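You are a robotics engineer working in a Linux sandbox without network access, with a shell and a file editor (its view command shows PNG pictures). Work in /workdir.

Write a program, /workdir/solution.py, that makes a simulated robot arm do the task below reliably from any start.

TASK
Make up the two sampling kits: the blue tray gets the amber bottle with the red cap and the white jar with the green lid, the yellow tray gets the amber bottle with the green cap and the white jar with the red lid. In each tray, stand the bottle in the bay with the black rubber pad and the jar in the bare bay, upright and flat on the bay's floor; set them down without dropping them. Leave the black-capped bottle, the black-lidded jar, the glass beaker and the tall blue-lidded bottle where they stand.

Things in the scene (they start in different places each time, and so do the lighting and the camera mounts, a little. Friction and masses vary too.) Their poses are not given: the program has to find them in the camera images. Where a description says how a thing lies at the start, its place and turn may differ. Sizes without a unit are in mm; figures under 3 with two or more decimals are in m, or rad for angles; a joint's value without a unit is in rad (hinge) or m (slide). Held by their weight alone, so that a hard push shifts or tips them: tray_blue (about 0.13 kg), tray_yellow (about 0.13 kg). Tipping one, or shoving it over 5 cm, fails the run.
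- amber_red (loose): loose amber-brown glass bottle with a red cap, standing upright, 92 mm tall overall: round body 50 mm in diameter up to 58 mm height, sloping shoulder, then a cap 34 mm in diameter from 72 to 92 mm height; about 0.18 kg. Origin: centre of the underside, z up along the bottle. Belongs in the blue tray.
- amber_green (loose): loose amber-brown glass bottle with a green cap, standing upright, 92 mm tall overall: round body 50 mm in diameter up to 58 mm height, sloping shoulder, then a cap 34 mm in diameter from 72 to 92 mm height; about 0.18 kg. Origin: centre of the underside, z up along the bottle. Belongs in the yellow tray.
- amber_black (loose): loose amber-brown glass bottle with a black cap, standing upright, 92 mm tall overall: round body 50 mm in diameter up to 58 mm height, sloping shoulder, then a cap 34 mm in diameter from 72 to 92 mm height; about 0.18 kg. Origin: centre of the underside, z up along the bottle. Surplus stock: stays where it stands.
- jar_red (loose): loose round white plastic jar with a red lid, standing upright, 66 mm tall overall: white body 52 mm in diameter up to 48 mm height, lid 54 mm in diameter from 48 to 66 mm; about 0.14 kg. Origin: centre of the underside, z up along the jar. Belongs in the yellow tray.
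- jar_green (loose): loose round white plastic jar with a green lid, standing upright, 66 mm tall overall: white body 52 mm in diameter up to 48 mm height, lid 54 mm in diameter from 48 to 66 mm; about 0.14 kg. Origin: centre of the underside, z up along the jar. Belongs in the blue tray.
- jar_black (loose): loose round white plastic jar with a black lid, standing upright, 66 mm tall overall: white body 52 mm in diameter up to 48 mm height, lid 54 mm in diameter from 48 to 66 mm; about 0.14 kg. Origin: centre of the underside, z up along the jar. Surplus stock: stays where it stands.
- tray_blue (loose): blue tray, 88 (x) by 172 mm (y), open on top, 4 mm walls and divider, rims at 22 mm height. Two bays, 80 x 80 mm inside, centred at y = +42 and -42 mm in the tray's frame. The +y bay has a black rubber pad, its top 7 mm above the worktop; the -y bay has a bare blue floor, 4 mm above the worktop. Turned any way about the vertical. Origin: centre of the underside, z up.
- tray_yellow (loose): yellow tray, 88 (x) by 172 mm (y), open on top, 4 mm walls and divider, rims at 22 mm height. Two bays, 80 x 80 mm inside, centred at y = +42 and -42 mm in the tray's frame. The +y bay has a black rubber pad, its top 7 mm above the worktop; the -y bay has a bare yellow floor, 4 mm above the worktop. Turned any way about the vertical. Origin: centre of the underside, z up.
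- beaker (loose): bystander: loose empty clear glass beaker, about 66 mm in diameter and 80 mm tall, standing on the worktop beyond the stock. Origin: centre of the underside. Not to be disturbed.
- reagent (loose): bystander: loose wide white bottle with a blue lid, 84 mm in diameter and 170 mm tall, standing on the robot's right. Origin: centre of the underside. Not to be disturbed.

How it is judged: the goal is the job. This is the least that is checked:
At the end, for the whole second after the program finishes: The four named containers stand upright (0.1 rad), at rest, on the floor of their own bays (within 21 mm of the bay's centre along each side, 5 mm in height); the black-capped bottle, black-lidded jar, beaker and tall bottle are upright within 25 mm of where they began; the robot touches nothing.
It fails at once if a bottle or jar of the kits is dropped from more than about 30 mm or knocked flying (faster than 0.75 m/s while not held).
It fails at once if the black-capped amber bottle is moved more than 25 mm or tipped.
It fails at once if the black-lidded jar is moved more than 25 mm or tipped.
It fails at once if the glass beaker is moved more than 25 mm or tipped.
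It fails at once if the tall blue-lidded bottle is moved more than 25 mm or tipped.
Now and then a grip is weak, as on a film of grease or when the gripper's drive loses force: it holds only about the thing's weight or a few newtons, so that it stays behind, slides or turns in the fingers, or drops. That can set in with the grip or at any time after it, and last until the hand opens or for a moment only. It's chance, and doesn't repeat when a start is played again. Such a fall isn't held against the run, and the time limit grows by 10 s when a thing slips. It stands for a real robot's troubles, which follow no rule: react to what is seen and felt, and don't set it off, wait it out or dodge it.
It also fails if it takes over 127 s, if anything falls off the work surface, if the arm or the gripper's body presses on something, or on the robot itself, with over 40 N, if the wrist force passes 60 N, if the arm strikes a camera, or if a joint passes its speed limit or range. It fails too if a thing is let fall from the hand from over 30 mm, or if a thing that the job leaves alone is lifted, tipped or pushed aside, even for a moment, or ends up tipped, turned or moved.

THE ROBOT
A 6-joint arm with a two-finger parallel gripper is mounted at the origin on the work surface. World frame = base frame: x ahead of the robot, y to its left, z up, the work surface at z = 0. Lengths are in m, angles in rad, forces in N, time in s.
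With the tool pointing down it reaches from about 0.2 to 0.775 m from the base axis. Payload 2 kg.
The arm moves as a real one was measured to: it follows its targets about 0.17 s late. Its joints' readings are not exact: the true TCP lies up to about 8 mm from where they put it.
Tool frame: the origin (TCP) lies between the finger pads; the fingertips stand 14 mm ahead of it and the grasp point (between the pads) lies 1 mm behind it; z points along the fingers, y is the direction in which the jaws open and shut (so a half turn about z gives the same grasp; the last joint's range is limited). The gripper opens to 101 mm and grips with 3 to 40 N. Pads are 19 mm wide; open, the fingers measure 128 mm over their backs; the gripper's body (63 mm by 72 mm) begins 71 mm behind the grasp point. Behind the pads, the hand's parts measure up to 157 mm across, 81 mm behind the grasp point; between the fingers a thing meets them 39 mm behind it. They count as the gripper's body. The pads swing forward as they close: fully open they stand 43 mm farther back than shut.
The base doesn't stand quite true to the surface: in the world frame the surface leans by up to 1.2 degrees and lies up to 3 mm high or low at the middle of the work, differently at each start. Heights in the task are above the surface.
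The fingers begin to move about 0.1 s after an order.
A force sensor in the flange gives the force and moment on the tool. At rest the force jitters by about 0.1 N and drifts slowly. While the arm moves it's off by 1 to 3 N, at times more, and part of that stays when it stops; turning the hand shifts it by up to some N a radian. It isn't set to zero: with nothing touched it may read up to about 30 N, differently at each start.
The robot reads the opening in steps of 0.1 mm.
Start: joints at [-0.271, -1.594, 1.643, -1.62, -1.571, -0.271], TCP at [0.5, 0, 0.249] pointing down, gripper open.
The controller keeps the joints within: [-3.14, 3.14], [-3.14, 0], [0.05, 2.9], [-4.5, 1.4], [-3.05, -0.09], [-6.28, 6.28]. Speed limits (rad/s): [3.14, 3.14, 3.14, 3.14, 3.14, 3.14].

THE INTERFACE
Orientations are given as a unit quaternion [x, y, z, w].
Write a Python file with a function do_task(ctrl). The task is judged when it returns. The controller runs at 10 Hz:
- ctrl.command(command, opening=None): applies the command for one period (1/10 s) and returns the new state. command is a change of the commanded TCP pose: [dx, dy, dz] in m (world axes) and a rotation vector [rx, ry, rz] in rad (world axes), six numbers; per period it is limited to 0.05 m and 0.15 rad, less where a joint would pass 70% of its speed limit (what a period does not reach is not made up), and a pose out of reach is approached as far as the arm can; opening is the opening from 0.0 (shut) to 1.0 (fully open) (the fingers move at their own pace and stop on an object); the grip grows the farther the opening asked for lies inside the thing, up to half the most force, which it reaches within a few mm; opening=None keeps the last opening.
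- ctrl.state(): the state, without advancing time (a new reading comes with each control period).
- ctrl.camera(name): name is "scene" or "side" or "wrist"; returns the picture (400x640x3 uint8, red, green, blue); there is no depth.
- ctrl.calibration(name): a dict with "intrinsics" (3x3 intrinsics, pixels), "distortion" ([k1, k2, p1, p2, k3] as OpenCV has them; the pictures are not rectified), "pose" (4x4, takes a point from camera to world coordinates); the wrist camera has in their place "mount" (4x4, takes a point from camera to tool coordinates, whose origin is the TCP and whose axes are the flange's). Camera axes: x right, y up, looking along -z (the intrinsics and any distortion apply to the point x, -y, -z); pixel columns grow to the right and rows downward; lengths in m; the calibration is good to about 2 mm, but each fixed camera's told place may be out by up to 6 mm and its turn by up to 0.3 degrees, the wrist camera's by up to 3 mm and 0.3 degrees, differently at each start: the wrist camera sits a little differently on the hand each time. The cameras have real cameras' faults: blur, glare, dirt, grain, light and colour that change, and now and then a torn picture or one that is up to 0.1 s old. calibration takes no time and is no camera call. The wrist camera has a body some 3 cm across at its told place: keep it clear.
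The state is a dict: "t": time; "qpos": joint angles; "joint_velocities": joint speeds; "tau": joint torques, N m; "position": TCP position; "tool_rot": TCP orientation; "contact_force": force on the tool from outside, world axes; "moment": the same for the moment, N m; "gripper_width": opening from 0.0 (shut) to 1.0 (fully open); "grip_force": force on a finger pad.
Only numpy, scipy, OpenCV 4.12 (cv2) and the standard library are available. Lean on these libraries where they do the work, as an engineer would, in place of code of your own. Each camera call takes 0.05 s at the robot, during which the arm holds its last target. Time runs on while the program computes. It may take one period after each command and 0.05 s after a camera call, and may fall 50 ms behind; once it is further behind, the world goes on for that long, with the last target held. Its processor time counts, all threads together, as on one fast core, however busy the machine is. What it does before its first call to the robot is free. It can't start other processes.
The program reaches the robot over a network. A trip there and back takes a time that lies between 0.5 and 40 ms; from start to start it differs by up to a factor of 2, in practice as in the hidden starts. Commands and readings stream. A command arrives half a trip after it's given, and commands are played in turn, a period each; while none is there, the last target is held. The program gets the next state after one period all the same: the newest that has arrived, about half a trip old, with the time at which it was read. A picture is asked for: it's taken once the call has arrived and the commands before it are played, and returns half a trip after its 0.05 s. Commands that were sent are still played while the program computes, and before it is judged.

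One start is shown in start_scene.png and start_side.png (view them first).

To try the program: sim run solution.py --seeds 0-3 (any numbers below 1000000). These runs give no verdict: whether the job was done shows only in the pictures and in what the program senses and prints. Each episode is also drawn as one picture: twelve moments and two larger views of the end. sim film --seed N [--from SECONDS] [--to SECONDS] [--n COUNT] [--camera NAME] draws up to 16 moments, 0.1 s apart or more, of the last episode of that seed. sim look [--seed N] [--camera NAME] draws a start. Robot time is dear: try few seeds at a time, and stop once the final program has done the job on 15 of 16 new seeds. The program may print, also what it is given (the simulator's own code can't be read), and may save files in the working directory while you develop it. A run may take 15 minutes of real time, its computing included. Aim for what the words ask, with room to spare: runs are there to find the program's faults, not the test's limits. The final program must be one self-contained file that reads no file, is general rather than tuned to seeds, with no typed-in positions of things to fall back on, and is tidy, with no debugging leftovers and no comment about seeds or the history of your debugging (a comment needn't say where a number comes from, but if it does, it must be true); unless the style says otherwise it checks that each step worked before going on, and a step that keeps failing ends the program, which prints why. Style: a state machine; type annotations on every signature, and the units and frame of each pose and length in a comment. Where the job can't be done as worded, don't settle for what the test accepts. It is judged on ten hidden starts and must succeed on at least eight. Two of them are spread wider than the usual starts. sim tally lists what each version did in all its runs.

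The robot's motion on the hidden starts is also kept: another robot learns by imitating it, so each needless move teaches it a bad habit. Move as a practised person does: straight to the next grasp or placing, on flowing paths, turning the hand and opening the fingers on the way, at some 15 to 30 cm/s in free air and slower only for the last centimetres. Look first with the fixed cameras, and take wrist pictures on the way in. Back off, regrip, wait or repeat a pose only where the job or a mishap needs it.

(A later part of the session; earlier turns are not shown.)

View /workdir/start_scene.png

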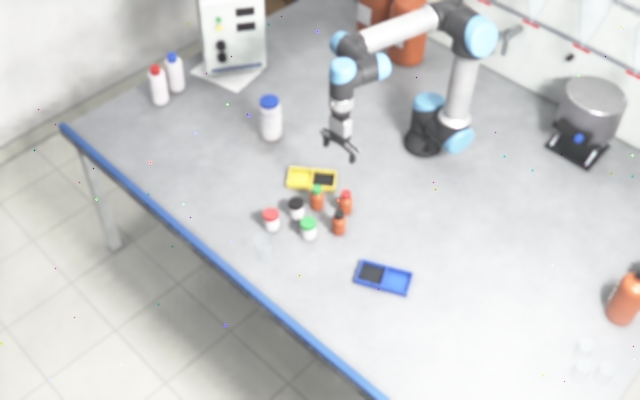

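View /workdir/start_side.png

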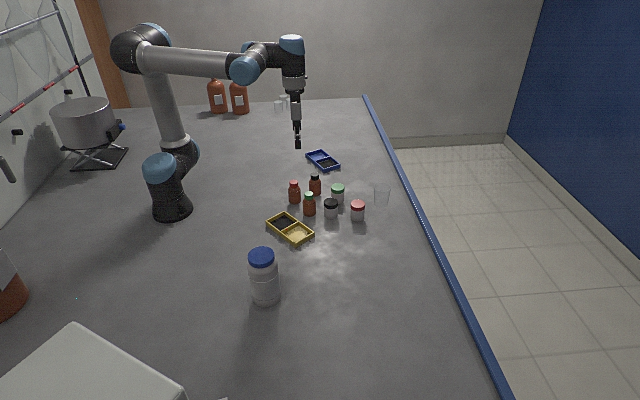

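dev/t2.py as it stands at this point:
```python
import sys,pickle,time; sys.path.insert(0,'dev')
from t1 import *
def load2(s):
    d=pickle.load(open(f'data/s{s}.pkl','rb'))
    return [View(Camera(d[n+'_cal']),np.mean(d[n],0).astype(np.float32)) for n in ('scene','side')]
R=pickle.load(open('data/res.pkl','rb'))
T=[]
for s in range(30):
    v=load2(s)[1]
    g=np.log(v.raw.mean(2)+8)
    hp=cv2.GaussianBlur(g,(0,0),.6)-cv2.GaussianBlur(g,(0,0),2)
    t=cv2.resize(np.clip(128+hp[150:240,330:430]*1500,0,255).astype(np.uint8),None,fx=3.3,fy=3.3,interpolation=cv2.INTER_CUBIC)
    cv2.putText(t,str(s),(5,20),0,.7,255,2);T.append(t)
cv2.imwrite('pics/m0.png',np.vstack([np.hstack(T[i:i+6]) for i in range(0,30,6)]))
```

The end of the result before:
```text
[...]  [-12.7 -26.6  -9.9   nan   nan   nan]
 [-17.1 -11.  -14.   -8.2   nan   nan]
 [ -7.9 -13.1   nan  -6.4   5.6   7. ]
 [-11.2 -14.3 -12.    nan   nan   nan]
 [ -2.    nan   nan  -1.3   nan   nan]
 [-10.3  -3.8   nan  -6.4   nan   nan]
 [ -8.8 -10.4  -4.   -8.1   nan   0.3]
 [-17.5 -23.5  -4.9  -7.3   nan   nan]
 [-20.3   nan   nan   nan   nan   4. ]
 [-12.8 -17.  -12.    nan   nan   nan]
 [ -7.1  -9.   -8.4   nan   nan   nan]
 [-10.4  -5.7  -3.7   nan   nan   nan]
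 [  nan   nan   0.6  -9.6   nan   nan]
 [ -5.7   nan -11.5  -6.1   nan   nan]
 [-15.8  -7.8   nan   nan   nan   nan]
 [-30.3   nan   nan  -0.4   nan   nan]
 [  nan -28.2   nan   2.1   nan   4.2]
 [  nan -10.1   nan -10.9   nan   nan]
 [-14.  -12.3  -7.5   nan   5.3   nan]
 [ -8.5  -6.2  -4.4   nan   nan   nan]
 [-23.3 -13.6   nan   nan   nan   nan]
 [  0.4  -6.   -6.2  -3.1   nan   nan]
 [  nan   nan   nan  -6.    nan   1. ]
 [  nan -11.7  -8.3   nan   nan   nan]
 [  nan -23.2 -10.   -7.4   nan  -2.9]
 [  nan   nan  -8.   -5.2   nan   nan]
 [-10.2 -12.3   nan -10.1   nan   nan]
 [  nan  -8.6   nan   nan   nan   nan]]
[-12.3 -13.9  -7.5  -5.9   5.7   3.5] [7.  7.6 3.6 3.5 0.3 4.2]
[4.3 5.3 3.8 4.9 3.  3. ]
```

```bash
cd /workdir; cat > solution.py <<'E'
"""Make up two sampling kits: stand a bottle and a jar in the bays of each tray.

The fixed cameras map the worktop; the wrist camera corrects each grasp and each
placing on the way in; the force sensor ends each set-down.

Units and frames, unless a comment says otherwise: lengths in m, angles in rad,
forces in N, times in s; positions and rotations in the world (base) frame.
The tool frame has its origin at the TCP, z along the fingers, y along the jaws.
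"""
from __future__ import annotations

import itertools
from dataclasses import dataclass, field
from enum import Enum, auto
from typing import Any, Callable, Iterator

import cv2
import numpy as np
from scipy.optimize import least_squares
from scipy.signal import lfilter
from scipy.spatial.transform import Rotation

Array = np.ndarray
UP = np.array([0.0, 0.0, 1.0])  # unit vector, world


class TaskError(Exception):
    """The job cannot go on; the message says why."""


# ------------------------------------------------------------------ the things

@dataclass(frozen=True)
class Shape:
    """A round container. Lengths in m; heights from its underside."""
    radius: float
    body_top: float
    cap_radius: float
    cap_base: float
    height: float
    tip_height: float = 0.0  # where the fingertips end when they grip the cap


BOTTLE = Shape(0.025, 0.058, 0.017, 0.072, 0.092, tip_height=0.074)
JAR = Shape(0.026, 0.048, 0.027, 0.048, 0.066, tip_height=0.041)
REAGENT = Shape(0.042, 0.150, 0.036, 0.150, 0.170)
BEAKER = Shape(0.033, 0.080, 0.033, 0.080, 0.080)

TRAY_HALF = (0.044, 0.086)  # m, tray frame: half its size in x and y
TRAY_RIM = 0.022            # m above the tray's underside
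BAY_HALF = 0.040            # m, half a bay's inside
BAY_FLOOR = {BOTTLE: np.array([0.0, 0.042, 0.007]),   # m, tray frame: the padded bay
             JAR: np.array([0.0, -0.042, 0.004])}     # m, tray frame: the bare bay
KITS = {"amber_red": "blue", "jar_green": "blue", "amber_green": "yellow", "jar_red": "yellow"}


@dataclass
class Container:
    name: str
    shape: Shape
    colour: str      # of its cap
    position: Array  # m, world: centre of its underside


@dataclass
class Tray:
    colour: str
    position: Array  # m, world: centre of its underside
    yaw: float       # rad about world z

    def bay(self, shape: Shape) -> Array:
        """Centre of the floor of the bay meant for this shape (m, world)."""
        return posed(BAY_FLOOR[shape], self.position, self.yaw)


def posed(points: Array, position: Array, yaw: float) -> Array:
    """Points (m, a thing's frame) in the world, the thing being at position and yaw."""
    c, s = np.cos(yaw), np.sin(yaw)
    return points @ np.array([[c, s, 0.0], [-s, c, 0.0], [0.0, 0.0, 1.0]]) + position


def cylinder(radius: float, bottom: float, top: float) -> Array:
    """Points round both ends of a cylinder about z (m)."""
    a = np.linspace(0.0, 2 * np.pi, 32, endpoint=False)
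    return np.vstack([np.c_[radius * np.cos(a), radius * np.sin(a), np.full(len(a), z)]
                      for z in (bottom, top)])


def box(xs: tuple[float, float], ys: tuple[float, float], zs: tuple[float, float]) -> Array:
    """Corners of a box (m)."""
    return np.array(list(itertools.product(xs, ys, zs)))


TRAY_BOX = box((-TRAY_HALF[0], TRAY_HALF[0]), (-TRAY_HALF[1], TRAY_HALF[1]), (0.0, TRAY_RIM))


# -------------------------------------------------------------------- the hand

MAX_WIDTH = 0.101    # m, the gripper's full opening
FINGER_GAP = 0.012   # m, left on each side of a cap when the hand is open round it
SQUEEZE = 0.010      # m, how far inside a cap the opening is ordered to grip it


def tip_reach(width: float) -> float:
    """Tool z of the fingertips (m) at an opening (m): 55 mm links swing them back."""
    sine = 0.059 + width / 0.110
    return 0.014 - 0.055 * (0.998 - np.sqrt(1.0 - sine ** 2))


def hand_spheres(width: float) -> Array:
    """The hand at an opening (m) as spheres: rows of x, y, z, radius (m, tool frame)."""
    tip, half = tip_reach(width), width / 2
    finger = [(half + 0.009, tip - 0.007, 0.010), (half + 0.009, tip - 0.022, 0.010),
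              (half + 0.013, tip - 0.044, 0.018), (half / 2 + 0.015, -0.060, 0.020)]
    return np.array([(0.0, side * y, z, r) for side in (-1, 1) for y, z, r in finger]
                    + [(0.0, 0.0, z, 0.045) for z in (-0.100, -0.150, -0.200)]
                    + [(0.095, 0.012, -0.159, 0.028)])  # the wrist camera


def pointing_down(yaw: float) -> Rotation:
    """Tool orientation (world) with the fingers down and tool x at yaw from world x."""
    return Rotation.from_euler("xz", [np.pi, yaw])


# -------------------------------------------------------------------- pictures

PICTURE_SIZE = (640, 400)  # pixels
HUES = {"red": (-25, 7), "amber": (7, 29), "yellow": (31, 80),
        "green": (95, 175), "blue": (200, 255)}  # degrees, once the worktop is grey

# The searched part of the worktop, as a grid (m, world).
CELL = 0.004
GRID_X = np.arange(0.12, 0.90, CELL)
GRID_Y = np.arange(-0.70, 0.62, CELL)
GRID = np.stack(np.meshgrid(GRID_X, GRID_Y), axis=-1)
SEARCHED = (np.linalg.norm(GRID, axis=2) > 0.2) & (np.linalg.norm(GRID, axis=2) < 0.9)


class Camera:
    """A camera's calibration."""

    def __init__(self, calibration: dict[str, Any]) -> None:
        self.matrix = np.asarray(calibration["intrinsics"], float)
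        self.maps = cv2.initUndistortRectifyMap(
            self.matrix, np.asarray(calibration["distortion"], float), None, self.matrix,
            PICTURE_SIZE, cv2.CV_16SC2)
        self.on_wrist = "mount" in calibration
        # 4x4 (m): OpenCV camera axes to the tool frame if on the wrist, else to the world.
        self.pose = (np.asarray(calibration["mount" if self.on_wrist else "pose"])
                     @ np.diag([1.0, -1.0, -1.0, 1.0]))


class View:
    """An undistorted, white-balanced picture and where it was taken from."""

    def __init__(self, camera: Camera, picture: Array, tool: Array, width: float) -> None:
        """tool: 4x4 (m), tool frame to world; width: the gripper's opening (m)."""
        pose = tool @ camera.pose if camera.on_wrist else camera.pose
        self.on_wrist = camera.on_wrist
        self.eye = pose[:3, 3]  # m, world
        self.projection = camera.matrix @ np.linalg.inv(pose)[:3]
        image = cv2.remap(picture, *camera.maps, cv2.INTER_LINEAR, borderMode=cv2.BORDER_REPLICATE)
        image = cv2.GaussianBlur(image.astype(np.float32), (0, 0), 0.7)
        self.clear = np.ones(image.shape[:2], np.float32)  # 0 where the hand hides the worktop
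        if self.on_wrist:
            self._mask_hand(tool, width)
            worktop = image[::8, ::8][self.clear[::8, ::8] > 0]
        else:
            spots = self.project(np.insert(GRID[SEARCHED][::41], 2, 0.0, axis=1))
            worktop = sample(image, spots[None])[0]
        greyest = worktop[np.argsort(np.ptp(worktop, axis=1) / (worktop.sum(axis=1) + 1))]
        grey = np.median(greyest[:len(greyest) * 4 // 5], axis=0)
        self.image = cv2.transform(image, np.diag(1.0 / np.maximum(grey, 1.0)))
        hue, saturation, self.value = cv2.split(cv2.cvtColor(self.image, cv2.COLOR_RGB2HSV))
        self.hue = np.where(hue > 300, hue - 360, hue)
        self.saturation = saturation * self.value / (self.value + 0.15)
        self._evidence: dict[str, Array] = {}

    def _mask_hand(self, tool: Array, width: float) -> None:
        tip, half = tip_reach(width), width / 2
        parts = [box((-0.032, 0.032), (-0.036, 0.036), (-0.120, -0.068))]  # m, tool frame
        for side in (-1, 1):
            parts.append(box((-0.012, 0.012), (side * (half - 0.002), side * (half + 0.017)),
                             (tip - 0.035, tip + 0.003)))
            parts.append(np.vstack([
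                box((-0.018, 0.018), (side * half, side * (half + 0.032)), (tip - 0.05, tip - 0.028)),
                box((-0.018, 0.018), (0.0, side * 0.035), (-0.075, -0.060))]))
        for part in parts:
            self.erase(self.clear, part @ tool[:3, :3].T + tool[:3, 3])

    def project(self, points: Array) -> Array:
        """Pixels of points (m, world)."""
        q = points @ self.projection[:, :3].T + self.projection[:, 3]
        return q[..., :2] / q[..., 2:]

    def erase(self, layer: Array, points: Array, grow: int = 3) -> None:
        """Zero a picture layer inside the outline of points (m, world); grow in pixels."""
        hull = cv2.convexHull(np.clip(self.project(points), -5000, 5000).round().astype(np.int32))
        cv2.fillConvexPoly(layer, hull, 0)
        cv2.polylines(layer, [hull], True, 0, grow)

    def evidence(self, colour: str) -> Array:
        """How surely (0 to 1) each pixel has a colour."""
        if colour not in self._evidence:
            if colour == "black":
                small = cv2.resize(cv2.convertScaleAbs(self.value, alpha=80), None,
                                   fx=1 / 8, fy=1 / 8, interpolation=cv2.INTER_AREA)
                around = cv2.resize(cv2.medianBlur(small, 23 if self.on_wrist else 11), PICTURE_SIZE)
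                darkness = 1.0 - self.value * 80 / (around + np.float32(1))
                layer = ramp(darkness, 0.15, 0.55) * ramp(self.saturation, 0.28, 0.16)
            else:
                low, high = HUES[colour]
                inside = np.minimum(self.hue - low, high - self.hue)
                layer = ramp(inside, -2.5, 2.5) * ramp(self.saturation, 0.08, 0.28)
            self._evidence[colour] = layer * self.clear
        return self._evidence[colour]

    def plan(self, layer: Array, height: float) -> Array:
        """A picture layer laid on the search grid at a height (m, world)."""
        to_world = np.array([[CELL, 0, GRID_X[0]], [0, CELL, GRID_Y[0]], [0, 0, height], [0, 0, 1]])
        return cv2.warpPerspective(layer, self.projection @ to_world, (len(GRID_X), len(GRID_Y)),
                                   flags=cv2.INTER_LINEAR | cv2.WARP_INVERSE_MAP)

    def match(self, colour: str, height: float, kernel: Array) -> Array:
        """A kernel's response to a colour on the search grid at a height (m, world)."""
        return cv2.filter2D(self.plan(self.evidence(colour), height), -1, kernel)


def ramp(values: Array, zero_at: float, one_at: float) -> Array:
    return np.clip((values - zero_at) / (one_at - zero_at), 0.0, 1.0)


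def sample(layer: Array, pixels: Array) -> Array:
    return cv2.remap(layer, pixels.astype(np.float32), None, cv2.INTER_LINEAR)


# --------------------------------------------------------- mapping the worktop

def ring(inner: float, outer: float) -> Array:
    """Grid kernel that averages between two radii (m)."""
    n = int(outer / CELL) + 1
    radius = np.hypot(*np.mgrid[-n:n + 1, -n:n + 1]) * CELL
    kernel = ramp(radius, outer + CELL / 2, outer - CELL / 2)
    if inner > 0:
        kernel *= ramp(radius, inner - CELL / 2, inner + CELL / 2)
    return (kernel / kernel.sum()).astype(np.float32)


def spot(radius: float) -> Array:
    """Grid kernel that answers to a disc of this radius (m) and less to a larger one."""
    disc, surround = ring(0.0, radius), ring(radius + 0.006, radius + 0.016)
    return np.pad(disc, (len(surround) - len(disc)) // 2) - 0.5 * surround


def peak(score: Array, allowed: Array) -> tuple[Array, float]:
    """The best allowed grid cell (m, world, at z = 0) and its score."""
    _, best, _, (column, row) = cv2.minMaxLoc(score, allowed.astype(np.uint8))
    return np.append(GRID[row, column], 0.0), best


def farther_than(distance: float, position: Array) -> Array:
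    """Grid mask of the cells more than a distance (m) from a position (m, world)."""
    return np.add.outer((GRID_Y - position[1]) ** 2, (GRID_X - position[0]) ** 2) > distance ** 2


def container_score(views: list[View], shape: Shape, colour: str) -> Array:
    """How well a standing container explains the views at each cell; about 1 per view."""
    total = np.zeros(SEARCHED.shape, np.float32)
    for view in views:
        cap = view.match(colour, shape.height - 0.008, spot(shape.cap_radius))
        amber = view.match("amber", shape.body_top / 2, ring(0.0, 0.022))
        if shape is BOTTLE:
            total += 0.3 * cap + 0.2 * amber + 0.6 * np.sqrt(np.maximum(cap * amber, 0.0))
        elif colour != "black":
            total += cap * (1.0 - 0.5 * amber)
        elif view.on_wrist:  # from above, a shadow looks much like a black lid
            total += 0.4 * cap
        else:
            total += cap * (1.0 - view.match("black", 0.010, ring(0.0, 0.015)))
    return total


def explain(views: list[View], container: Container) -> None:
    """Remove a found container's colours from the views, so that it is not found twice."""
    shape, position = container.shape, container.position
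    cap = cylinder(shape.cap_radius, shape.cap_base, shape.height) + position
    body = cylinder(shape.radius, 0.0, shape.body_top) + position
    for view in views:
        view.erase(view.evidence(container.colour), cap)
        if shape is BOTTLE:
            view.erase(view.evidence("amber"), body, grow=1)
            view.erase(view.evidence("black"), body, grow=1)


def find_reagent(views: list[View]) -> Container:
    """The tall bottle: blue at the height of its lid but, unlike a tray, not lower down."""
    score = sum(view.match("blue", REAGENT.height - 0.008, spot(REAGENT.cap_radius))
                - view.match("blue", 0.060, ring(0.0, 0.030)) for view in views if not view.on_wrist)
    position, found = peak(score, SEARCHED)
    if found < 0.4:
        raise TaskError("the tall blue-lidded bottle is not to be seen")
    return Container("reagent", REAGENT, "blue", position)


def find_tray(views: list[View], colour: str) -> Tray:
    """Find the tray's colour, then match its outline and its pad there at every turn."""
    plans = [view.plan(view.evidence(colour), 0.016) for view in views]
    rough, _ = peak(sum(np.sqrt(cv2.blur(plan, (31, 31)).clip(0.0))
                        for plan, view in zip(plans, views) if not view.on_wrist), SEARCHED)
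    half, slack = 26, 16  # cells: the template's half size, and how far it may shift
    centre = tuple((rough[:2] - (GRID_X[0], GRID_Y[0])) / CELL)
    size = (2 * (half + slack) + 1,) * 2
    coloured = cv2.getRectSubPix(sum(plans), size, centre)
    black = cv2.getRectSubPix(sum(view.plan(view.evidence("black"), 0.010) for view in views),
                              size, centre)
    y, x = np.mgrid[-half:half + 1, -half:half + 1] * CELL
    best, tray = -np.inf, None
    for yaw in np.radians(np.arange(0, 360, 6)):
        across, along = x * np.cos(yaw) + y * np.sin(yaw), y * np.cos(yaw) - x * np.sin(yaw)
        outside = np.maximum(abs(across) - TRAY_HALF[0], abs(along) - TRAY_HALF[1])  # m
        pad = np.maximum(abs(across), abs(along - BAY_FLOOR[BOTTLE][1])) < 0.034
        template = np.select([pad, outside < 0.002, outside < 0.020], [-0.3, 1.0, -0.6])
        score = (cv2.matchTemplate(coloured, template.astype(np.float32), cv2.TM_CCORR)
                 + 0.7 * cv2.matchTemplate(black, pad.astype(np.float32), cv2.TM_CCORR))
        _, found, _, shift = cv2.minMaxLoc(score / np.count_nonzero(outside < 0))
        if found > best:
            best, tray = found, Tray(colour, rough + np.append(np.subtract(shift, slack), 0) * CELL, yaw)
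    if best < 0.5:
        raise TaskError(f"the {colour} tray is not to be seen")
    return tray


def find_beaker(view: View, allowed: Array) -> Container:
    """Clear glass shows only as faint thin lines: two walls and a rim."""
    brightness = np.log(view.value + 0.08)
    lines = cv2.GaussianBlur(brightness, (0, 0), 0.5) - cv2.GaussianBlur(brightness, (0, 0), 1.6)
    bold = cv2.morphologyEx(cv2.medianBlur(brightness, 3), cv2.MORPH_GRADIENT, np.ones((5, 5))) > 0.3
    lines = np.where(bold, 0, lines.clip(-0.025, 0.025))
    upright = np.mean([view.plan(lines, z) for z in np.linspace(0.008, 0.072, 9)], axis=0)
    sight = GRID - view.eye[:2]
    aside = sight[..., ::-1] * (1, -1) / np.linalg.norm(sight, axis=2, keepdims=True)
    radius = BEAKER.radius - 0.001  # m, to the middle of the glass
    left, right = (sample(upright, (GRID + side * radius * aside - GRID[0, 0]) / CELL) for side in (-1, 1))
    rim = cv2.filter2D(view.plan(lines, BEAKER.height), -1, ring(radius - 0.002, radius + 0.002))
    score = abs(left + right) - 0.4 * abs(left - right) + 2.0 * abs(rim)
    return Container("beaker", BEAKER, "clear", peak(score, allowed)[0])


def map_worktop(views: list[View], sharp: View) -> tuple[dict[str, Container], dict[str, Tray]]:
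    """Find every thing; sharp is the view in which to look for the glass."""
    found = {"reagent": find_reagent(views)}
    explain(views, found["reagent"])
    trays = {colour: find_tray(views, colour) for colour in ("blue", "yellow")}
    for tray, view in itertools.product(trays.values(), views):
        view.erase(view.evidence("black"), posed(TRAY_BOX * (1, 1, 0.5), tray.position, tray.yaw), grow=1)
    free = SEARCHED.copy()
    for colour in ("green", "red", "black"):
        kinds = {f"amber_{colour}": BOTTLE, f"jar_{colour}": JAR}
        while kinds:  # the surer of the two first
            peaks = {name: peak(container_score(views, shape, colour), free) for name, shape in kinds.items()}
            name = "amber_black" if "amber_black" in kinds else max(peaks, key=lambda n: peaks[n][1])
            if peaks[name][1] < 0.3:
                raise TaskError(f"{name} is not to be seen")
            found[name] = Container(name, kinds.pop(name), colour, peaks[name][0])
            explain(views, found[name])
            free &= farther_than(0.048, found[name].position)
    stock = np.median([c.position for c in found.values()], axis=0)
    free &= (GRID[..., 0] > stock[0]) & ~farther_than(0.42, stock)  # it stands beyond the stock
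    for tray in trays.values():
        free &= farther_than(0.08, tray.position)
    found["beaker"] = find_beaker(sharp, free)
    return found, trays


# ------------------------------------------------ close looks with the wrist camera

OUTLINE_POINTS = 96
FACETS = 0.0005  # m by which a cap's faceted edge looks smaller than its radius


def fit_outline(view: View, colour: str, model: Array, position: Array, yaw: float,
                clear: Array) -> tuple[Array, float, float]:
    """Fit the outline of a convex model (m, its own frame) to the edge of a colour.

    Starts from position (m, world) and yaw, and uses the pixels where clear is 1.
    Returns the fitted position and yaw, and the share of the outline that was found.
    """
    start = pose = np.append(position, yaw)
    rows = np.arange(OUTLINE_POINTS)
    share = 0.0
    for reach in (26, 8, 3):  # pixels searched to each side of the outline
        corners = view.project(posed(model, pose[:3], pose[3]))
        hull = cv2.convexHull(corners.astype(np.float32), returnPoints=False).ravel()
        hull = np.append(hull, hull[0])
        sides = np.diff(corners[hull], axis=0)
        lengths = np.linalg.norm(sides, axis=1) + 1e-9
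        knots = np.append(0.0, np.cumsum(lengths))
        along = (rows + 0.5) / OUTLINE_POINTS * knots[-1]
        points = np.column_stack([np.interp(along, knots, axis) for axis in model[hull].T])
        outward = (sides[:, ::-1] * (1, -1) / lengths[:, None])[np.searchsorted(knots, along) - 1]

        steps = np.arange(-reach - 3, reach + 3.1, 0.5)
        rays = view.project(posed(points, pose[:3], pose[3]))[:, None] + steps[:, None] * outward[:, None]
        drop = cv2.filter2D(sample(view.evidence(colour), rays), -1, np.sign(np.arange(6, -7, -1))[None] / 6)
        drop *= cv2.erode(sample(clear, rays), np.ones((1, 13)), borderValue=0) > 0.99
        best = np.argmax(drop * (1.0 - 0.3 * abs(steps) / reach), axis=1)
        seen = drop[rows, best] > 0.25
        if seen.sum() < 12:
            return position, yaw, 0.0
        points, outward, edges = points[seen], outward[seen], rays[rows, best][seen]
        if reach == 3:
            edges = sharpen_edges(view, sharpen_edges(view, edges, outward), outward)

        def misfit(trial: Array) -> Array:
            gaps = np.sum((view.project(posed(points, trial[:3], trial[3])) - edges) * outward, axis=1)
            return np.append(gaps, (trial - start) / (0.02, 0.02, 0.01 / np.sqrt(reach), 0.2))

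        fit = least_squares(misfit, pose, loss="cauchy", f_scale=max(reach / 5, 0.8),
                            x_scale=(0.001, 0.001, 0.003, 0.02), max_nfev=7, ftol=1e-3)
        pose, share = fit.x, np.count_nonzero(abs(fit.fun[:-4]) < 1.5) / OUTLINE_POINTS
    return pose[:3], float(pose[3]), share


def sharpen_edges(view: View, edges: Array, outward: Array) -> Array:
    """Move edge pixels along their normals to where the colour changes fastest."""
    steps = np.arange(-2.5, 2.6, 0.5)
    colours = sample(view.image, edges[:, None] + steps[:, None] * outward[:, None])
    change = np.sum(np.diff(colours - colours.mean(axis=2, keepdims=True), axis=1) ** 2, axis=2) + 1e-9
    return edges + (change @ (steps[1:] - 0.25) / change.sum(axis=1))[:, None] * outward


def slide_to_height(view: View, point: Array, height: float) -> Array:
    """The point (m, world) moved along its line of sight to a height (m, world)."""
    return view.eye + (point - view.eye) * (height - view.eye[2]) / (point[2] - view.eye[2])


def locate_cap(view: View, container: Container) -> Array | None:
    """A standing container's position (m, world) from its cap, or None if it is not there."""
    shape = container.shape
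    model = cylinder(shape.cap_radius - FACETS, shape.cap_base, shape.height)
    position, _, share = fit_outline(view, container.colour, model, container.position, 0.0, view.clear)
    if share < 0.5 or abs(position[2] - container.position[2]) > 0.025:
        return None
    # The height comes from the cap's apparent size, which counts for more from close by.
    cap = position + shape.height * UP
    trust = 1.0 / (1.0 + (np.linalg.norm(cap - view.eye) / 0.28) ** 4)
    base = container.position[2] + trust * (position[2] - container.position[2])
    return slide_to_height(view, cap, base + shape.height) - shape.height * UP


def locate_tray(view: View, tray: Tray, hiding: list[Container]) -> Tray | None:
    """The tray as this view has it, or None if too little of it shows past the containers."""
    clear = view.clear.copy()
    for container in hiding:
        shape = container.shape
        if container.position[2] + shape.height < view.eye[2] - 0.1:
            view.erase(clear, cylinder(shape.radius + 0.004, 0.0, shape.height) + container.position)
    position, yaw, share = fit_outline(view, tray.colour, TRAY_BOX, tray.position, tray.yaw, clear)
    if share < 0.35 or np.linalg.norm(position - tray.position) > 0.035:
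        return None
    height = tray.position[2] + 0.5 * share * (position[2] - tray.position[2])
    return Tray(tray.colour, slide_to_height(view, position, height), yaw)


# ---------------------------------------------------------------------- motion

PERIOD = 0.1          # s, of the controller
SPEED = 0.27          # m/s in free air
ACCELERATION = 0.8    # m/s^2 along a path
TURN_ARM = 0.24       # m of path that one rad of turning counts as
SMOOTHING = 0.09      # s, time constant with which the arm rounds off its targets
MARGIN = 0.016        # m kept between the hand or its load and other things


@dataclass
class Pose:
    position: Array     # m, world: the TCP
    rotation: Rotation  # tool frame to world


@dataclass
class Path:
    """TCP targets, one for each period."""
    positions: Array     # m, world
    rotations: Rotation  # tool frame to world
    clear_at: int        # the first step at which the hand has left its starting place


def separation(positions: Array, rotations: Rotation, spheres: Array, obstacles: Array) -> Array:
    """Gap (m) from spheres (tool frame) at each TCP pose to each obstacle.

    Obstacles are upright cylinders: rows of x, y, top, radius (m, world).
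    """
    centres = positions[:, None] + np.einsum("pij,sj->psi", rotations.as_matrix().reshape(-1, 3, 3), spheres[:, :3])
    offsets = centres[:, :, None] - obstacles[:, :3]
    beside = np.hypot(offsets[..., 0], offsets[..., 1]) - obstacles[:, 3]
    return np.min(np.hypot(beside.clip(0.0), offsets[..., 2].clip(0.0)) - spheres[:, 3, None], axis=1)


def arch(start: Pose, goal: Pose, rise: float, drop: float, end_speed: float, step: float) -> Path:
    """Up by rise (m), across while turning, down by drop (m), with rounded corners.

    It is sampled every step (s) and arrives at end_speed (m/s).
    """
    turn = (goal.rotation * start.rotation.inv()).as_rotvec()
    turn_length = np.linalg.norm(turn) * TURN_ARM + 1e-9
    first, last = np.append(start.position, 0.0), np.append(goal.position, turn_length)
    lift = np.append(UP, 0.0)
    leave, arrive = first + rise * lift, last + drop * lift
    across = np.linalg.norm(arrive - leave) + 1e-9
    inward = (arrive - leave) * min(0.5, 0.07 / across)
    t = np.linspace(0.0, 1.0, 12)[:, None]

    def corner(a: Array, b: Array, c: Array) -> Array:
        return (1 - t) ** 2 * a + 2 * t * (1 - t) * b + t ** 2 * c

    line = np.vstack([first, corner(leave - min(0.55 * rise, 0.07) * lift, leave, leave + inward),
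                      corner(arrive - inward, arrive, arrive - min(0.5 * drop, 0.07) * lift), last])
    knots = np.append(0.0, np.cumsum(np.linalg.norm(np.diff(line, axis=0), axis=1) + 1e-9))
    done = np.linspace(0.0, knots[-1], 200)
    left = knots[-1] - done
    speed = np.minimum(np.sqrt(0.03 ** 2 + 2 * ACCELERATION * done), np.hypot(end_speed, np.sqrt(0.25 * left + 3 * left ** 2)))
    times = np.append(0.0, np.cumsum(np.diff(done) / np.minimum(speed[1:], SPEED)))
    count = max(int(np.ceil(times[-1] / step)), 1)
    reached = np.interp(np.arange(1, count + 1) / count * times[-1], times, done)
    points = np.column_stack([np.interp(reached, knots, axis) for axis in line.T])
    rotations = Rotation.from_rotvec(points[:, 3:] / turn_length * turn) * start.rotation
    return Path(points[:, :3], rotations, int(np.searchsorted(reached, rise + 0.02)))


def plan(start: Pose, goal: Pose, leaving: Array, arriving: Array, obstacles: Array,
         least_drop: float, end_speed: float) -> Path:
    """The lowest arch that keeps clear of the obstacles.

    leaving, arriving: the hand and its load as spheres (m, tool frame) at the two ends.
    """
    at_ends = np.minimum(separation(start.position[None], start.rotation, leaving, obstacles),
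                         separation(goal.position[None], goal.rotation, arriving, obstacles))[0]
    needed = np.where(at_ends < 0.002, MARGIN, np.minimum(MARGIN, 0.7 * at_ends))
    fine = PERIOD / 2  # s
    keep = np.exp(-fine / SMOOTHING)
    least_rise = 0.0 if start.position[2] > goal.position[2] + least_drop + 0.03 else 0.04
    extras = (0.0, 0.015, 0.03, 0.05, 0.07, 0.09, 0.11, 0.14, 0.18, 0.24)  # m
    for up, down in sorted(itertools.product(extras, extras), key=lambda e: np.hypot(*e)):
        path = arch(start, goal, least_rise + up, least_drop + down, end_speed, fine)
        actual = start.position + lfilter([1 - keep], [1, -keep], path.positions - start.position, axis=0)
        gaps = separation(actual, path.rotations, arriving, obstacles)
        if leaving is not arriving:
            early = np.arange(len(actual)) < path.clear_at + 4
            gaps[early] = separation(actual, path.rotations, leaving, obstacles)[early]
        upright = np.minimum(np.linalg.norm((actual - start.position)[:, :2], axis=1),
                             np.linalg.norm((actual - goal.position)[:, :2], axis=1)) < 0.004
        if np.all((gaps >= needed) | upright[:, None]):
            return arch(start, goal, least_rise + up, least_drop + down, end_speed, PERIOD)
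    raise TaskError("there is no clear way to the next grasp or placing")


def choose_yaw(position: Array, present: Rotation, spheres: Array, obstacles: Array) -> tuple[Rotation, float]:
    """A downward orientation with room for the hand at a TCP position (m, world), for little
    turning. Returns it and the room (m)."""
    yaws = np.arctan2(position[1], position[0]) + np.radians(np.arange(-110, 111, 5))
    rotations = Rotation.concatenate([pointing_down(yaw) for yaw in yaws])
    room = separation(np.tile(position, (len(yaws), 1)), rotations, spheres, obstacles).min(axis=1)
    best = int(np.argmax(np.minimum(room, 0.024) - 0.006 * (rotations * present.inv()).magnitude()))
    return rotations[best], float(room[best])


class Robot:
    """The arm, the gripper and the cameras, and the pose last commanded."""

    def __init__(self, ctrl: Any) -> None:
        self.ctrl = ctrl
        self.cameras = {name: Camera(ctrl.calibration(name)) for name in ("scene", "side", "wrist")}
        self.state = ctrl.state()
        self.target = self.pose

    @property
    def pose(self) -> Pose:
        return Pose(np.array(self.state["position"]), Rotation.from_quat(self.state["tool_rot"]))

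    @property
    def width(self) -> float:
        """The gripper's opening (m)."""
        return float(np.clip(self.state["gripper_width"], 0.0, 1.0)) * MAX_WIDTH

    @property
    def force(self) -> Array:
        """Force on the tool (N, world), with the sensor's offset."""
        return np.array(self.state["contact_force"])

    def step(self, target: Pose | None = None, width: float | None = None) -> None:
        """One period toward a pose and an opening (m); None keeps the last."""
        target = target or self.target
        shift = target.position - self.target.position
        turn = (target.rotation * self.target.rotation.inv()).as_rotvec()
        scale = 1.0 / max(1.0, np.linalg.norm(shift) / 0.04, np.linalg.norm(turn) / 0.14)
        self.state = self.ctrl.command(np.append(shift, turn) * scale,
                                       None if width is None else min(width / MAX_WIDTH, 1.0))
        self.target = Pose(self.target.position + shift * scale,
                           Rotation.from_rotvec(turn * scale) * self.target.rotation)

    def shift(self, offset: Array, width: float | None = None) -> None:
        """One period, moving the target by an offset (m, world)."""
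        self.step(Pose(self.target.position + offset, self.target.rotation), width)

    def settle(self) -> None:
        """Wait for the arm to stand still, and take where it stands as the target."""
        for _ in range(10):
            self.step()
            if np.max(np.abs(self.state["joint_velocities"])) < 0.015:
                break
        self.target = self.pose

    def look(self, name: str, frames: int = 1) -> View:
        """A view from a camera; several frames, to be taken at rest, are merged."""
        self.state = self.ctrl.state()
        tool = np.eye(4)
        tool[:3, :3], tool[:3, 3] = self.pose.rotation.as_matrix(), self.pose.position
        pictures = [self.ctrl.camera(name) for _ in range(frames)]
        picture = pictures[0] if frames == 1 else np.mean(pictures, axis=0, dtype=np.float32)
        return View(self.cameras[name], picture, tool, self.width)


# --------------------------------------------------------------------- the job

MAX_TRIES = 4          # for each container
TOUCH_FORCE = 3.0      # N, up on the tool, that shows a set-down
BUMP_FORCE = 15.0      # N that shows a collision
FEEL_FROM = 0.008      # m above the bay's floor from where the load is lowered by feel
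FEEL_SPEED = 0.025     # m/s


class State(Enum):
    SURVEY = auto()
    CHOOSE = auto()
    REACH = auto()
    GRIP = auto()
    CARRY = auto()
    SET_DOWN = auto()
    RELEASE = auto()
    RECOVER = auto()
    INSPECT = auto()
    DONE = auto()


class KitJob:
    """The state machine: each state's method does its step, checks it and names the next."""

    def __init__(self, ctrl: Any) -> None:
        self.robot = Robot(ctrl)
        self.containers: dict[str, Container] = {}
        self.trays: dict[str, Tray] = {}
        self.todo = list(KITS)
        self.tries = dict.fromkeys(KITS, 0)
        self.hang = np.zeros(3)       # m, tool frame: the held container's underside
        self.free_force = 0.0         # N, world z: the reading with the load hanging free
        self.trouble = ""             # what went wrong last

    def run(self) -> None:
        steps = {State.SURVEY: self.survey, State.CHOOSE: self.choose, State.REACH: self.reach,
                 State.GRIP: self.grip, State.CARRY: self.carry, State.SET_DOWN: self.set_down,
                 State.RELEASE: self.release, State.RECOVER: self.recover, State.INSPECT: self.inspect}
        state = State.SURVEY
        while state is not State.DONE:
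            state = steps[state]()

    # ---- what the states share

    @property
    def item(self) -> Container:
        """The container being worked on."""
        return self.containers[self.todo[0]]

    @property
    def open_width(self) -> float:
        """The opening (m) with which the fingers pass the item's cap."""
        return 2 * (self.item.shape.cap_radius + FINGER_GAP)

    def report(self, message: str) -> None:
        print(f"{self.robot.state['t']:5.1f} s  {message}")

    def mishap(self, trouble: str) -> State:
        self.trouble = f"{self.item.name}: {trouble}"
        self.report(self.trouble)
        return State.RECOVER

    def bay(self, container: Container) -> Array:
        """Centre of the floor of a container's bay (m, world)."""
        return self.trays[KITS[container.name]].bay(container.shape)

    def in_bay(self, container: Container) -> bool:
        """Whether a container stands within its bay's walls and on its floor."""
        offset = posed(container.position - self.bay(container), np.zeros(3), -self.trays[KITS[container.name]].yaw)
        return bool(np.max(abs(offset[:2])) < BAY_HALF - container.shape.radius + 0.005 and abs(offset[2]) < 0.012)

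    def obstacles(self, without: Container | None = None) -> Array:
        """Everything on the worktop as upright cylinders: x, y, top, radius (m, world)."""
        rows = [(*(c.position + top * UP), radius) for c in self.containers.values() if c is not without
                for top, radius in ((c.shape.height, c.shape.cap_radius),
                                    ((c.shape.body_top + c.shape.cap_base) / 2, c.shape.radius))]
        rows += [(*tray.bay(shape)[:2], tray.position[2] + TRAY_RIM, 0.060)
                 for tray in self.trays.values() for shape in BAY_FLOOR]
        return np.array(rows)

    def grasp_position(self) -> Array:
        """Where the TCP grips the item's cap (m, world)."""
        shape = self.item.shape
        return self.item.position + (shape.tip_height + tip_reach(2 * shape.cap_radius)) * UP

    def holding(self) -> bool:
        """Whether something as wide as the item's cap is between the fingers."""
        return abs(self.robot.width - 2 * self.item.shape.cap_radius) < 0.005

    def follow(self, path: Path, goal: Callable[[], Array], width: float | None = None) -> Iterator[float]:
        """Play a path, bending it to end at goal() (m, world) and taking up an opening (m) on
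        the way. After each period, yields the length (m) of path still to be commanded."""
        end = path.positions[-1]
        lengths = np.linalg.norm(np.diff(path.positions, axis=0, append=end[None]), axis=1)
        bend = np.zeros(3)  # m, world
        for i, left in enumerate(np.cumsum(lengths[::-1])[::-1]):
            if i >= min(path.clear_at, len(lengths) - 3):
                wanted = goal() - end - bend
                bend += wanted / max(1.0, np.linalg.norm(wanted) / 0.008)
            self.robot.step(Pose(path.positions[i] + bend, path.rotations[i]),
                            width if i >= min(path.clear_at, len(lengths) - 3) else None)
            yield float(left)

    # ---- the states

    def survey(self) -> State:
        """Map the worktop from where the arm stands."""
        for attempts_left in (2, 1, 0):
            views = [self.robot.look("scene", 2), self.robot.look("side", 3), self.robot.look("wrist")]
            try:
                self.containers, self.trays = map_worktop(views, sharp=views[1])
                break
            except TaskError:
                if not attempts_left:
                    raise
        return State.CHOOSE

    def choose(self) -> State:
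        """Order what is left for short empty moves and little carrying over other things."""
        if not self.todo:
            return State.INSPECT

        def cost(order: tuple[str, ...]) -> float:
            places = {name: c.position[:2] for name, c in self.containers.items()}  # m, world
            hand, total = self.robot.target.position[:2], 0.0
            for name in order:
                start, end = places.pop(name), self.bay(self.containers[name])[:2]
                others = np.array(list(places.values())) - start
                line = end - start
                nearest = np.clip(others @ line / (line @ line + 1e-9), 0.0, 1.0)[:, None] * line
                crossed = np.count_nonzero(np.linalg.norm(others - nearest, axis=1) < 0.07)
                total += np.linalg.norm(start - hand) + 0.15 * crossed
                hand = places[name] = end
            return total

        self.todo = list(min(itertools.permutations(self.todo), key=cost))
        return State.REACH

    def reach(self) -> State:
        """Bring the open fingers round the item's cap, correcting by wrist pictures."""
        robot, item = self.robot, self.item
        self.tries[item.name] += 1
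        hand, position = hand_spheres(self.open_width), self.grasp_position()
        rotation, room = choose_yaw(position, robot.target.rotation, hand, self.obstacles(without=item))
        if room < 0.002:
            raise TaskError(f"there is no room for the fingers round {item.name}")
        path = plan(robot.target, Pose(position, rotation), hand_spheres(robot.width), hand,
                    self.obstacles(), least_drop=0.065, end_speed=0.03)
        marks = [0.11, 0.055, 0.012]  # m before the end at which to take a picture
        fixes: list[Array] = []
        free = robot.force
        for left in self.follow(path, self.grasp_position, self.open_width):
            if np.linalg.norm(robot.force - free) > BUMP_FORCE:
                return self.mishap("the hand bumped into something")
            if marks and left < marks[0]:
                fix = locate_cap(robot.look("wrist"), item)
                if fix is not None:
                    agrees = not fixes or np.linalg.norm(fix - item.position) < 0.005
                    fixes.append(fix)
                    item.position = fix if agrees else np.median([item.position, *fixes[-2:], *fixes[-3:]][-5:], axis=0)
                    if agrees:
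                        marks.pop(0)
            if not fixes and left < 0.04:
                return self.mishap("its cap is not where it was expected")
        for _ in range(3):
            error = self.grasp_position() - robot.target.position
            if np.linalg.norm(error) > 0.001:
                robot.shift(error / max(1.0, np.linalg.norm(error) / 0.005))
        return State.GRIP

    def grip(self) -> State:
        """Close on the cap, and check by opening and force that it is held."""
        robot, item = self.robot, self.item
        for _ in range(10):
            robot.step(width=2 * item.shape.cap_radius - SQUEEZE)
            if robot.state["grip_force"] > 10.0:
                break
        if not self.holding():
            return self.mishap("the fingers did not close on its cap")
        pose = robot.pose
        self.hang = pose.rotation.inv().apply(item.position - pose.position) * (1, 0, 1)
        return State.CARRY

    def carry(self) -> State:
        """Take the item to just above its bay's floor, correcting by wrist pictures."""
        robot, item = self.robot, self.item
        shape, colour = item.shape, KITS[item.name]
        obstacles = self.obstacles(without=item)
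        above = self.bay(item) + (FEEL_FROM + self.hang[2]) * UP
        rotation, _ = choose_yaw(above, robot.target.rotation, hand_spheres(self.open_width), obstacles)
        load = np.vstack([hand_spheres(robot.width)] + [
            (*(self.hang - (0, 0, z)), shape.radius) for z in (0.017, 0.040)])

        def goal() -> Array:
            return self.bay(item) + FEEL_FROM * UP - rotation.apply(self.hang)

        path = plan(robot.target, Pose(goal(), rotation), load, load, obstacles, least_drop=0.045, end_speed=FEEL_SPEED)
        marks = [0.12, 0.06]  # m before the end at which to take a picture
        seen = False
        forces = [robot.force]
        for left in self.follow(path, goal):
            item.position = robot.pose.position + robot.pose.rotation.apply(self.hang)
            if not self.holding():
                return self.mishap("it slipped out of the fingers")
            push = robot.force - np.median(forces[-8:], axis=0)
            if left < 0.03 and push[2] > 2 * TOUCH_FORCE:
                break
            if np.linalg.norm(push) > BUMP_FORCE:
                return self.mishap("it bumped into something")
            forces.append(robot.force)
            if marks and left < marks[0]:
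                tray = locate_tray(robot.look("wrist"), self.trays[colour], list(self.containers.values()))
                if tray is not None:
                    if not seen or np.linalg.norm(tray.bay(shape) - self.bay(item)) < 0.004:
                        marks.pop(0)
                    self.trays[colour], seen = tray, True
        if not seen:
            self.report(f"the {colour} tray was not seen from close by")
        self.free_force = float(np.median(forces[-8:], axis=0)[2])
        return State.SET_DOWN

    def set_down(self) -> State:
        """Lower the item until the bay's floor takes its weight."""
        robot, item = self.robot, self.item
        while robot.force[2] - self.free_force < TOUCH_FORCE:
            item.position = robot.pose.position + robot.pose.rotation.apply(self.hang)
            if not self.holding():
                return self.mishap("it slipped out of the fingers")
            if item.position[2] < self.bay(item)[2] - 0.015:
                break  # a weak grip lets it slide up without a push: it stands by now
            robot.shift(-FEEL_SPEED * PERIOD * UP)
        item.position = robot.pose.position + robot.pose.rotation.apply(self.hang)
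        return State.RELEASE

    def release(self) -> State:
        """Open the fingers, and check with the wrist camera that the item stands in its bay."""
        robot, item = self.robot, self.item
        self.report(f"touch dz {1000*(item.position[2]-self.bay(item)[2]):.1f} bay z {1000*self.bay(item)[2]:.1f}")
        robot.shift((robot.pose.position[2] - robot.target.position[2]) * UP, self.open_width)
        for _ in range(8):
            robot.step()
            if robot.width > self.open_width - 0.004:
                break
        else:
            raise TaskError("the fingers do not open")
        for _ in range(2):
            fix = locate_cap(robot.look("wrist"), item)
            if fix is not None:
                self.report(f"after {np.round(1000*(fix-self.bay(item)),1)}")
                item.position = fix
                if self.in_bay(item):
                    self.report(f"{item.name} stands in the {KITS[item.name]} tray")
                    self.todo.pop(0)
                    return State.CHOOSE
        return self.mishap("it does not stand in its bay")

    def rise(self, height: float) -> None:
        """Raise the hand by a height (m) and stop."""
        start = self.robot.target
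        path = arch(start, Pose(start.position + height * UP, start.rotation), 0.0, 0.0, 0.03, PERIOD)
        for position in path.positions:
            self.robot.step(Pose(position, start.rotation))

    def recover(self) -> State:
        """Open and lift the hand, and find the item again."""
        robot, item = self.robot, self.item
        if self.tries[item.name] >= MAX_TRIES:
            raise TaskError(f"after {MAX_TRIES} tries, {self.trouble}")
        robot.step(width=self.open_width)
        self.rise(max(0.2 - robot.target.position[2], 0.01))
        robot.settle()
        views = [robot.look("scene", 2), robot.look("side", 2), robot.look("wrist")]
        for other in self.containers.values():
            if other is not item and other.colour in HUES:
                explain(views, other)
        item.position, found = peak(container_score(views, item.shape, item.colour), SEARCHED)
        self.report(f"found {item.position} {found:.2f}")
        fix = locate_cap(views[2], item)
        if fix is None and found < 1.2:
            raise TaskError(f"{item.name} is not to be seen standing")
        if fix is not None:
            item.position = fix
            if self.in_bay(item):
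                self.todo.pop(0)
        return State.CHOOSE

    def inspect(self) -> State:
        """Lift the hand clear of the last container."""
        self.rise(0.08)
        self.report("both kits are made up")
        return State.DONE


def do_task(ctrl: Any) -> None:
    cv2.setNumThreads(1)
    try:
        KitJob(ctrl).run()
    except TaskError as error:
        print(f"Stopped: {error}")
E
cat > dev/t5.py <<'E'
import sys,pickle,time,glob; sys.path.insert(0,'.')
from solution import *
cv2.setNumThreads(1)
def load(d):
    T=np.eye(4); T[:3,:3]=Rotation.from_quat(d['state']['tool_rot']).as_matrix(); T[:3,3]=d['state']['position']
    return [View(Camera(d[n+'_cal']),np.mean(d[n][:k],0,dtype=np.float32),T,.101) for n,k in (('scene',2),('side',3),('wrist',1))]
if __name__=='__main__':
  R=pickle.load(open('data/res.pkl','rb')); T=[]
  for s in range(30):
    d=pickle.load(open(f'data/s{s}.pkl','rb'))
    t=time.process_time(); V=load(d); C,Tr=map_worktop(V,V[1]); t=time.process_time()-t
    diff={n:round(float(np.linalg.norm(c.position-R[s][n][0])*1000)) for n,c in list(C.items())+[('tray_'+k,v) for k,v in Tr.items()] if n!='beaker'}
    P=np.array([c.position for n,c in C.items() if n!='beaker'])
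    D=np.linalg.norm(P[:,None]-P,axis=2)+np.eye(len(P))
    print(s,f'{t:.2f}',{n:v for n,v in diff.items() if v>6},C['beaker'].position.round(3),'beaker gap',np.linalg.norm(P-C['beaker'].position,axis=1).min().round(3),'min gap',D.min().round(3))
    v=V[1]; im=cv2.resize(np.clip((v.image[...,::-1]-1)*300+128,0,255).astype(np.uint8),None,fx=3,fy=3)
    for u in v.project(cylinder(.033,0,.08)+C['beaker'].position)[::4]: cv2.circle(im,((u+.5)*3).astype(int),1,(0,0,255),-1)
    im=im[450:720,960:1290].copy(); cv2.putText(im,str(s),(5,20),0,.7,(0,0,255),2); T.append(im)
  cv2.imwrite('pics/m0.png',np.vstack([np.hstack(T[i:i+6]) for i in range(0,30,6)]))
E
OMP_NUM_THREADS=1 python3 dev/t5.py
```

View /workdir/pics/m0.png

```text
0 1.61 {} [0.608 0.028 0.   ] beaker gap 0.061 min gap 0.088
1 1.70 {} [0.612 0.088 0.   ] beaker gap 0.048 min gap 0.07
2 1.51 {} [ 0.584 -0.196  0.   ] beaker gap 0.064 min gap 0.094
3 1.47 {} [0.796 0.076 0.   ] beaker gap 0.115 min gap 0.084
4 1.47 {} [0.804 0.04  0.   ] beaker gap 0.146 min gap 0.088
5 1.46 {} [ 0.592 -0.088  0.   ] beaker gap 0.049 min gap 0.084
6 1.45 {} [ 0.816 -0.104  0.   ] beaker gap 0.187 min gap 0.088
7 1.45 {} [0.588 0.032 0.   ] beaker gap 0.052 min gap 0.088
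8 1.47 {} [0.744 0.044 0.   ] beaker gap 0.101 min gap 0.093
9 1.48 {} [0.588 0.052 0.   ] beaker gap 0.061 min gap 0.088
10 1.46 {} [ 0.596 -0.04   0.   ] beaker gap 0.059 min gap 0.086
11 1.47 {} [0.708 0.048 0.   ] beaker gap 0.058 min gap 0.086
12 1.46 {} [0.616 0.116 0.   ] beaker gap 0.049 min gap 0.08
13 1.44 {} [0.64  0.092 0.   ] beaker gap 0.053 min gap 0.104
14 1.44 {} [0.668 0.184 0.   ] beaker gap 0.135 min gap 0.084
15 1.46 {} [0.564 0.136 0.   ] beaker gap 0.048 min gap 0.111
16 1.46 {} [0.804 0.116 0.   ] beaker gap 0.116 min gap 0.089
17 1.45 {} [0.58 0.16 0.  ] beaker gap 0.102 min gap 0.082
18 1.45 {'amber_black': 13} [0.752 0.144 0.   ] beaker gap 0.113 min gap 0.085
19 1.44 {} [0.6   0.212 0.   ] beaker gap 0.049 min gap 0.08
20 1.49 {'jar_black': 270} [0.608 0.116 0.   ] beaker gap 0.063 min gap 0.097
21 1.48 {'jar_black': 306} [ 0.584 -0.04   0.   ] beaker gap 0.092 min gap 0.104
22 1.45 {'amber_black': 9} [0.688 0.056 0.   ] beaker gap 0.053 min gap 0.093
23 1.44 {} [ 0.536 -0.328  0.   ] beaker gap 0.189 min gap 0.097
24 1.43 {} [ 0.704 -0.052  0.   ] beaker gap 0.049 min gap 0.084
25 1.45 {} [0.636 0.272 0.   ] beaker gap 0.185 min gap 0.088
26 1.46 {} [ 0.804 -0.108  0.   ] beaker gap 0.175 min gap 0.097
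27 1.43 {} [ 0.712 -0.02   0.   ] beaker gap 0.089 min gap 0.088
28 1.45 {} [0.528 0.104 0.   ] beaker gap 0.077 min gap 0.089
29 1.45 {} [ 0.78  -0.148  0.   ] beaker gap 0.131 min gap 0.098
```

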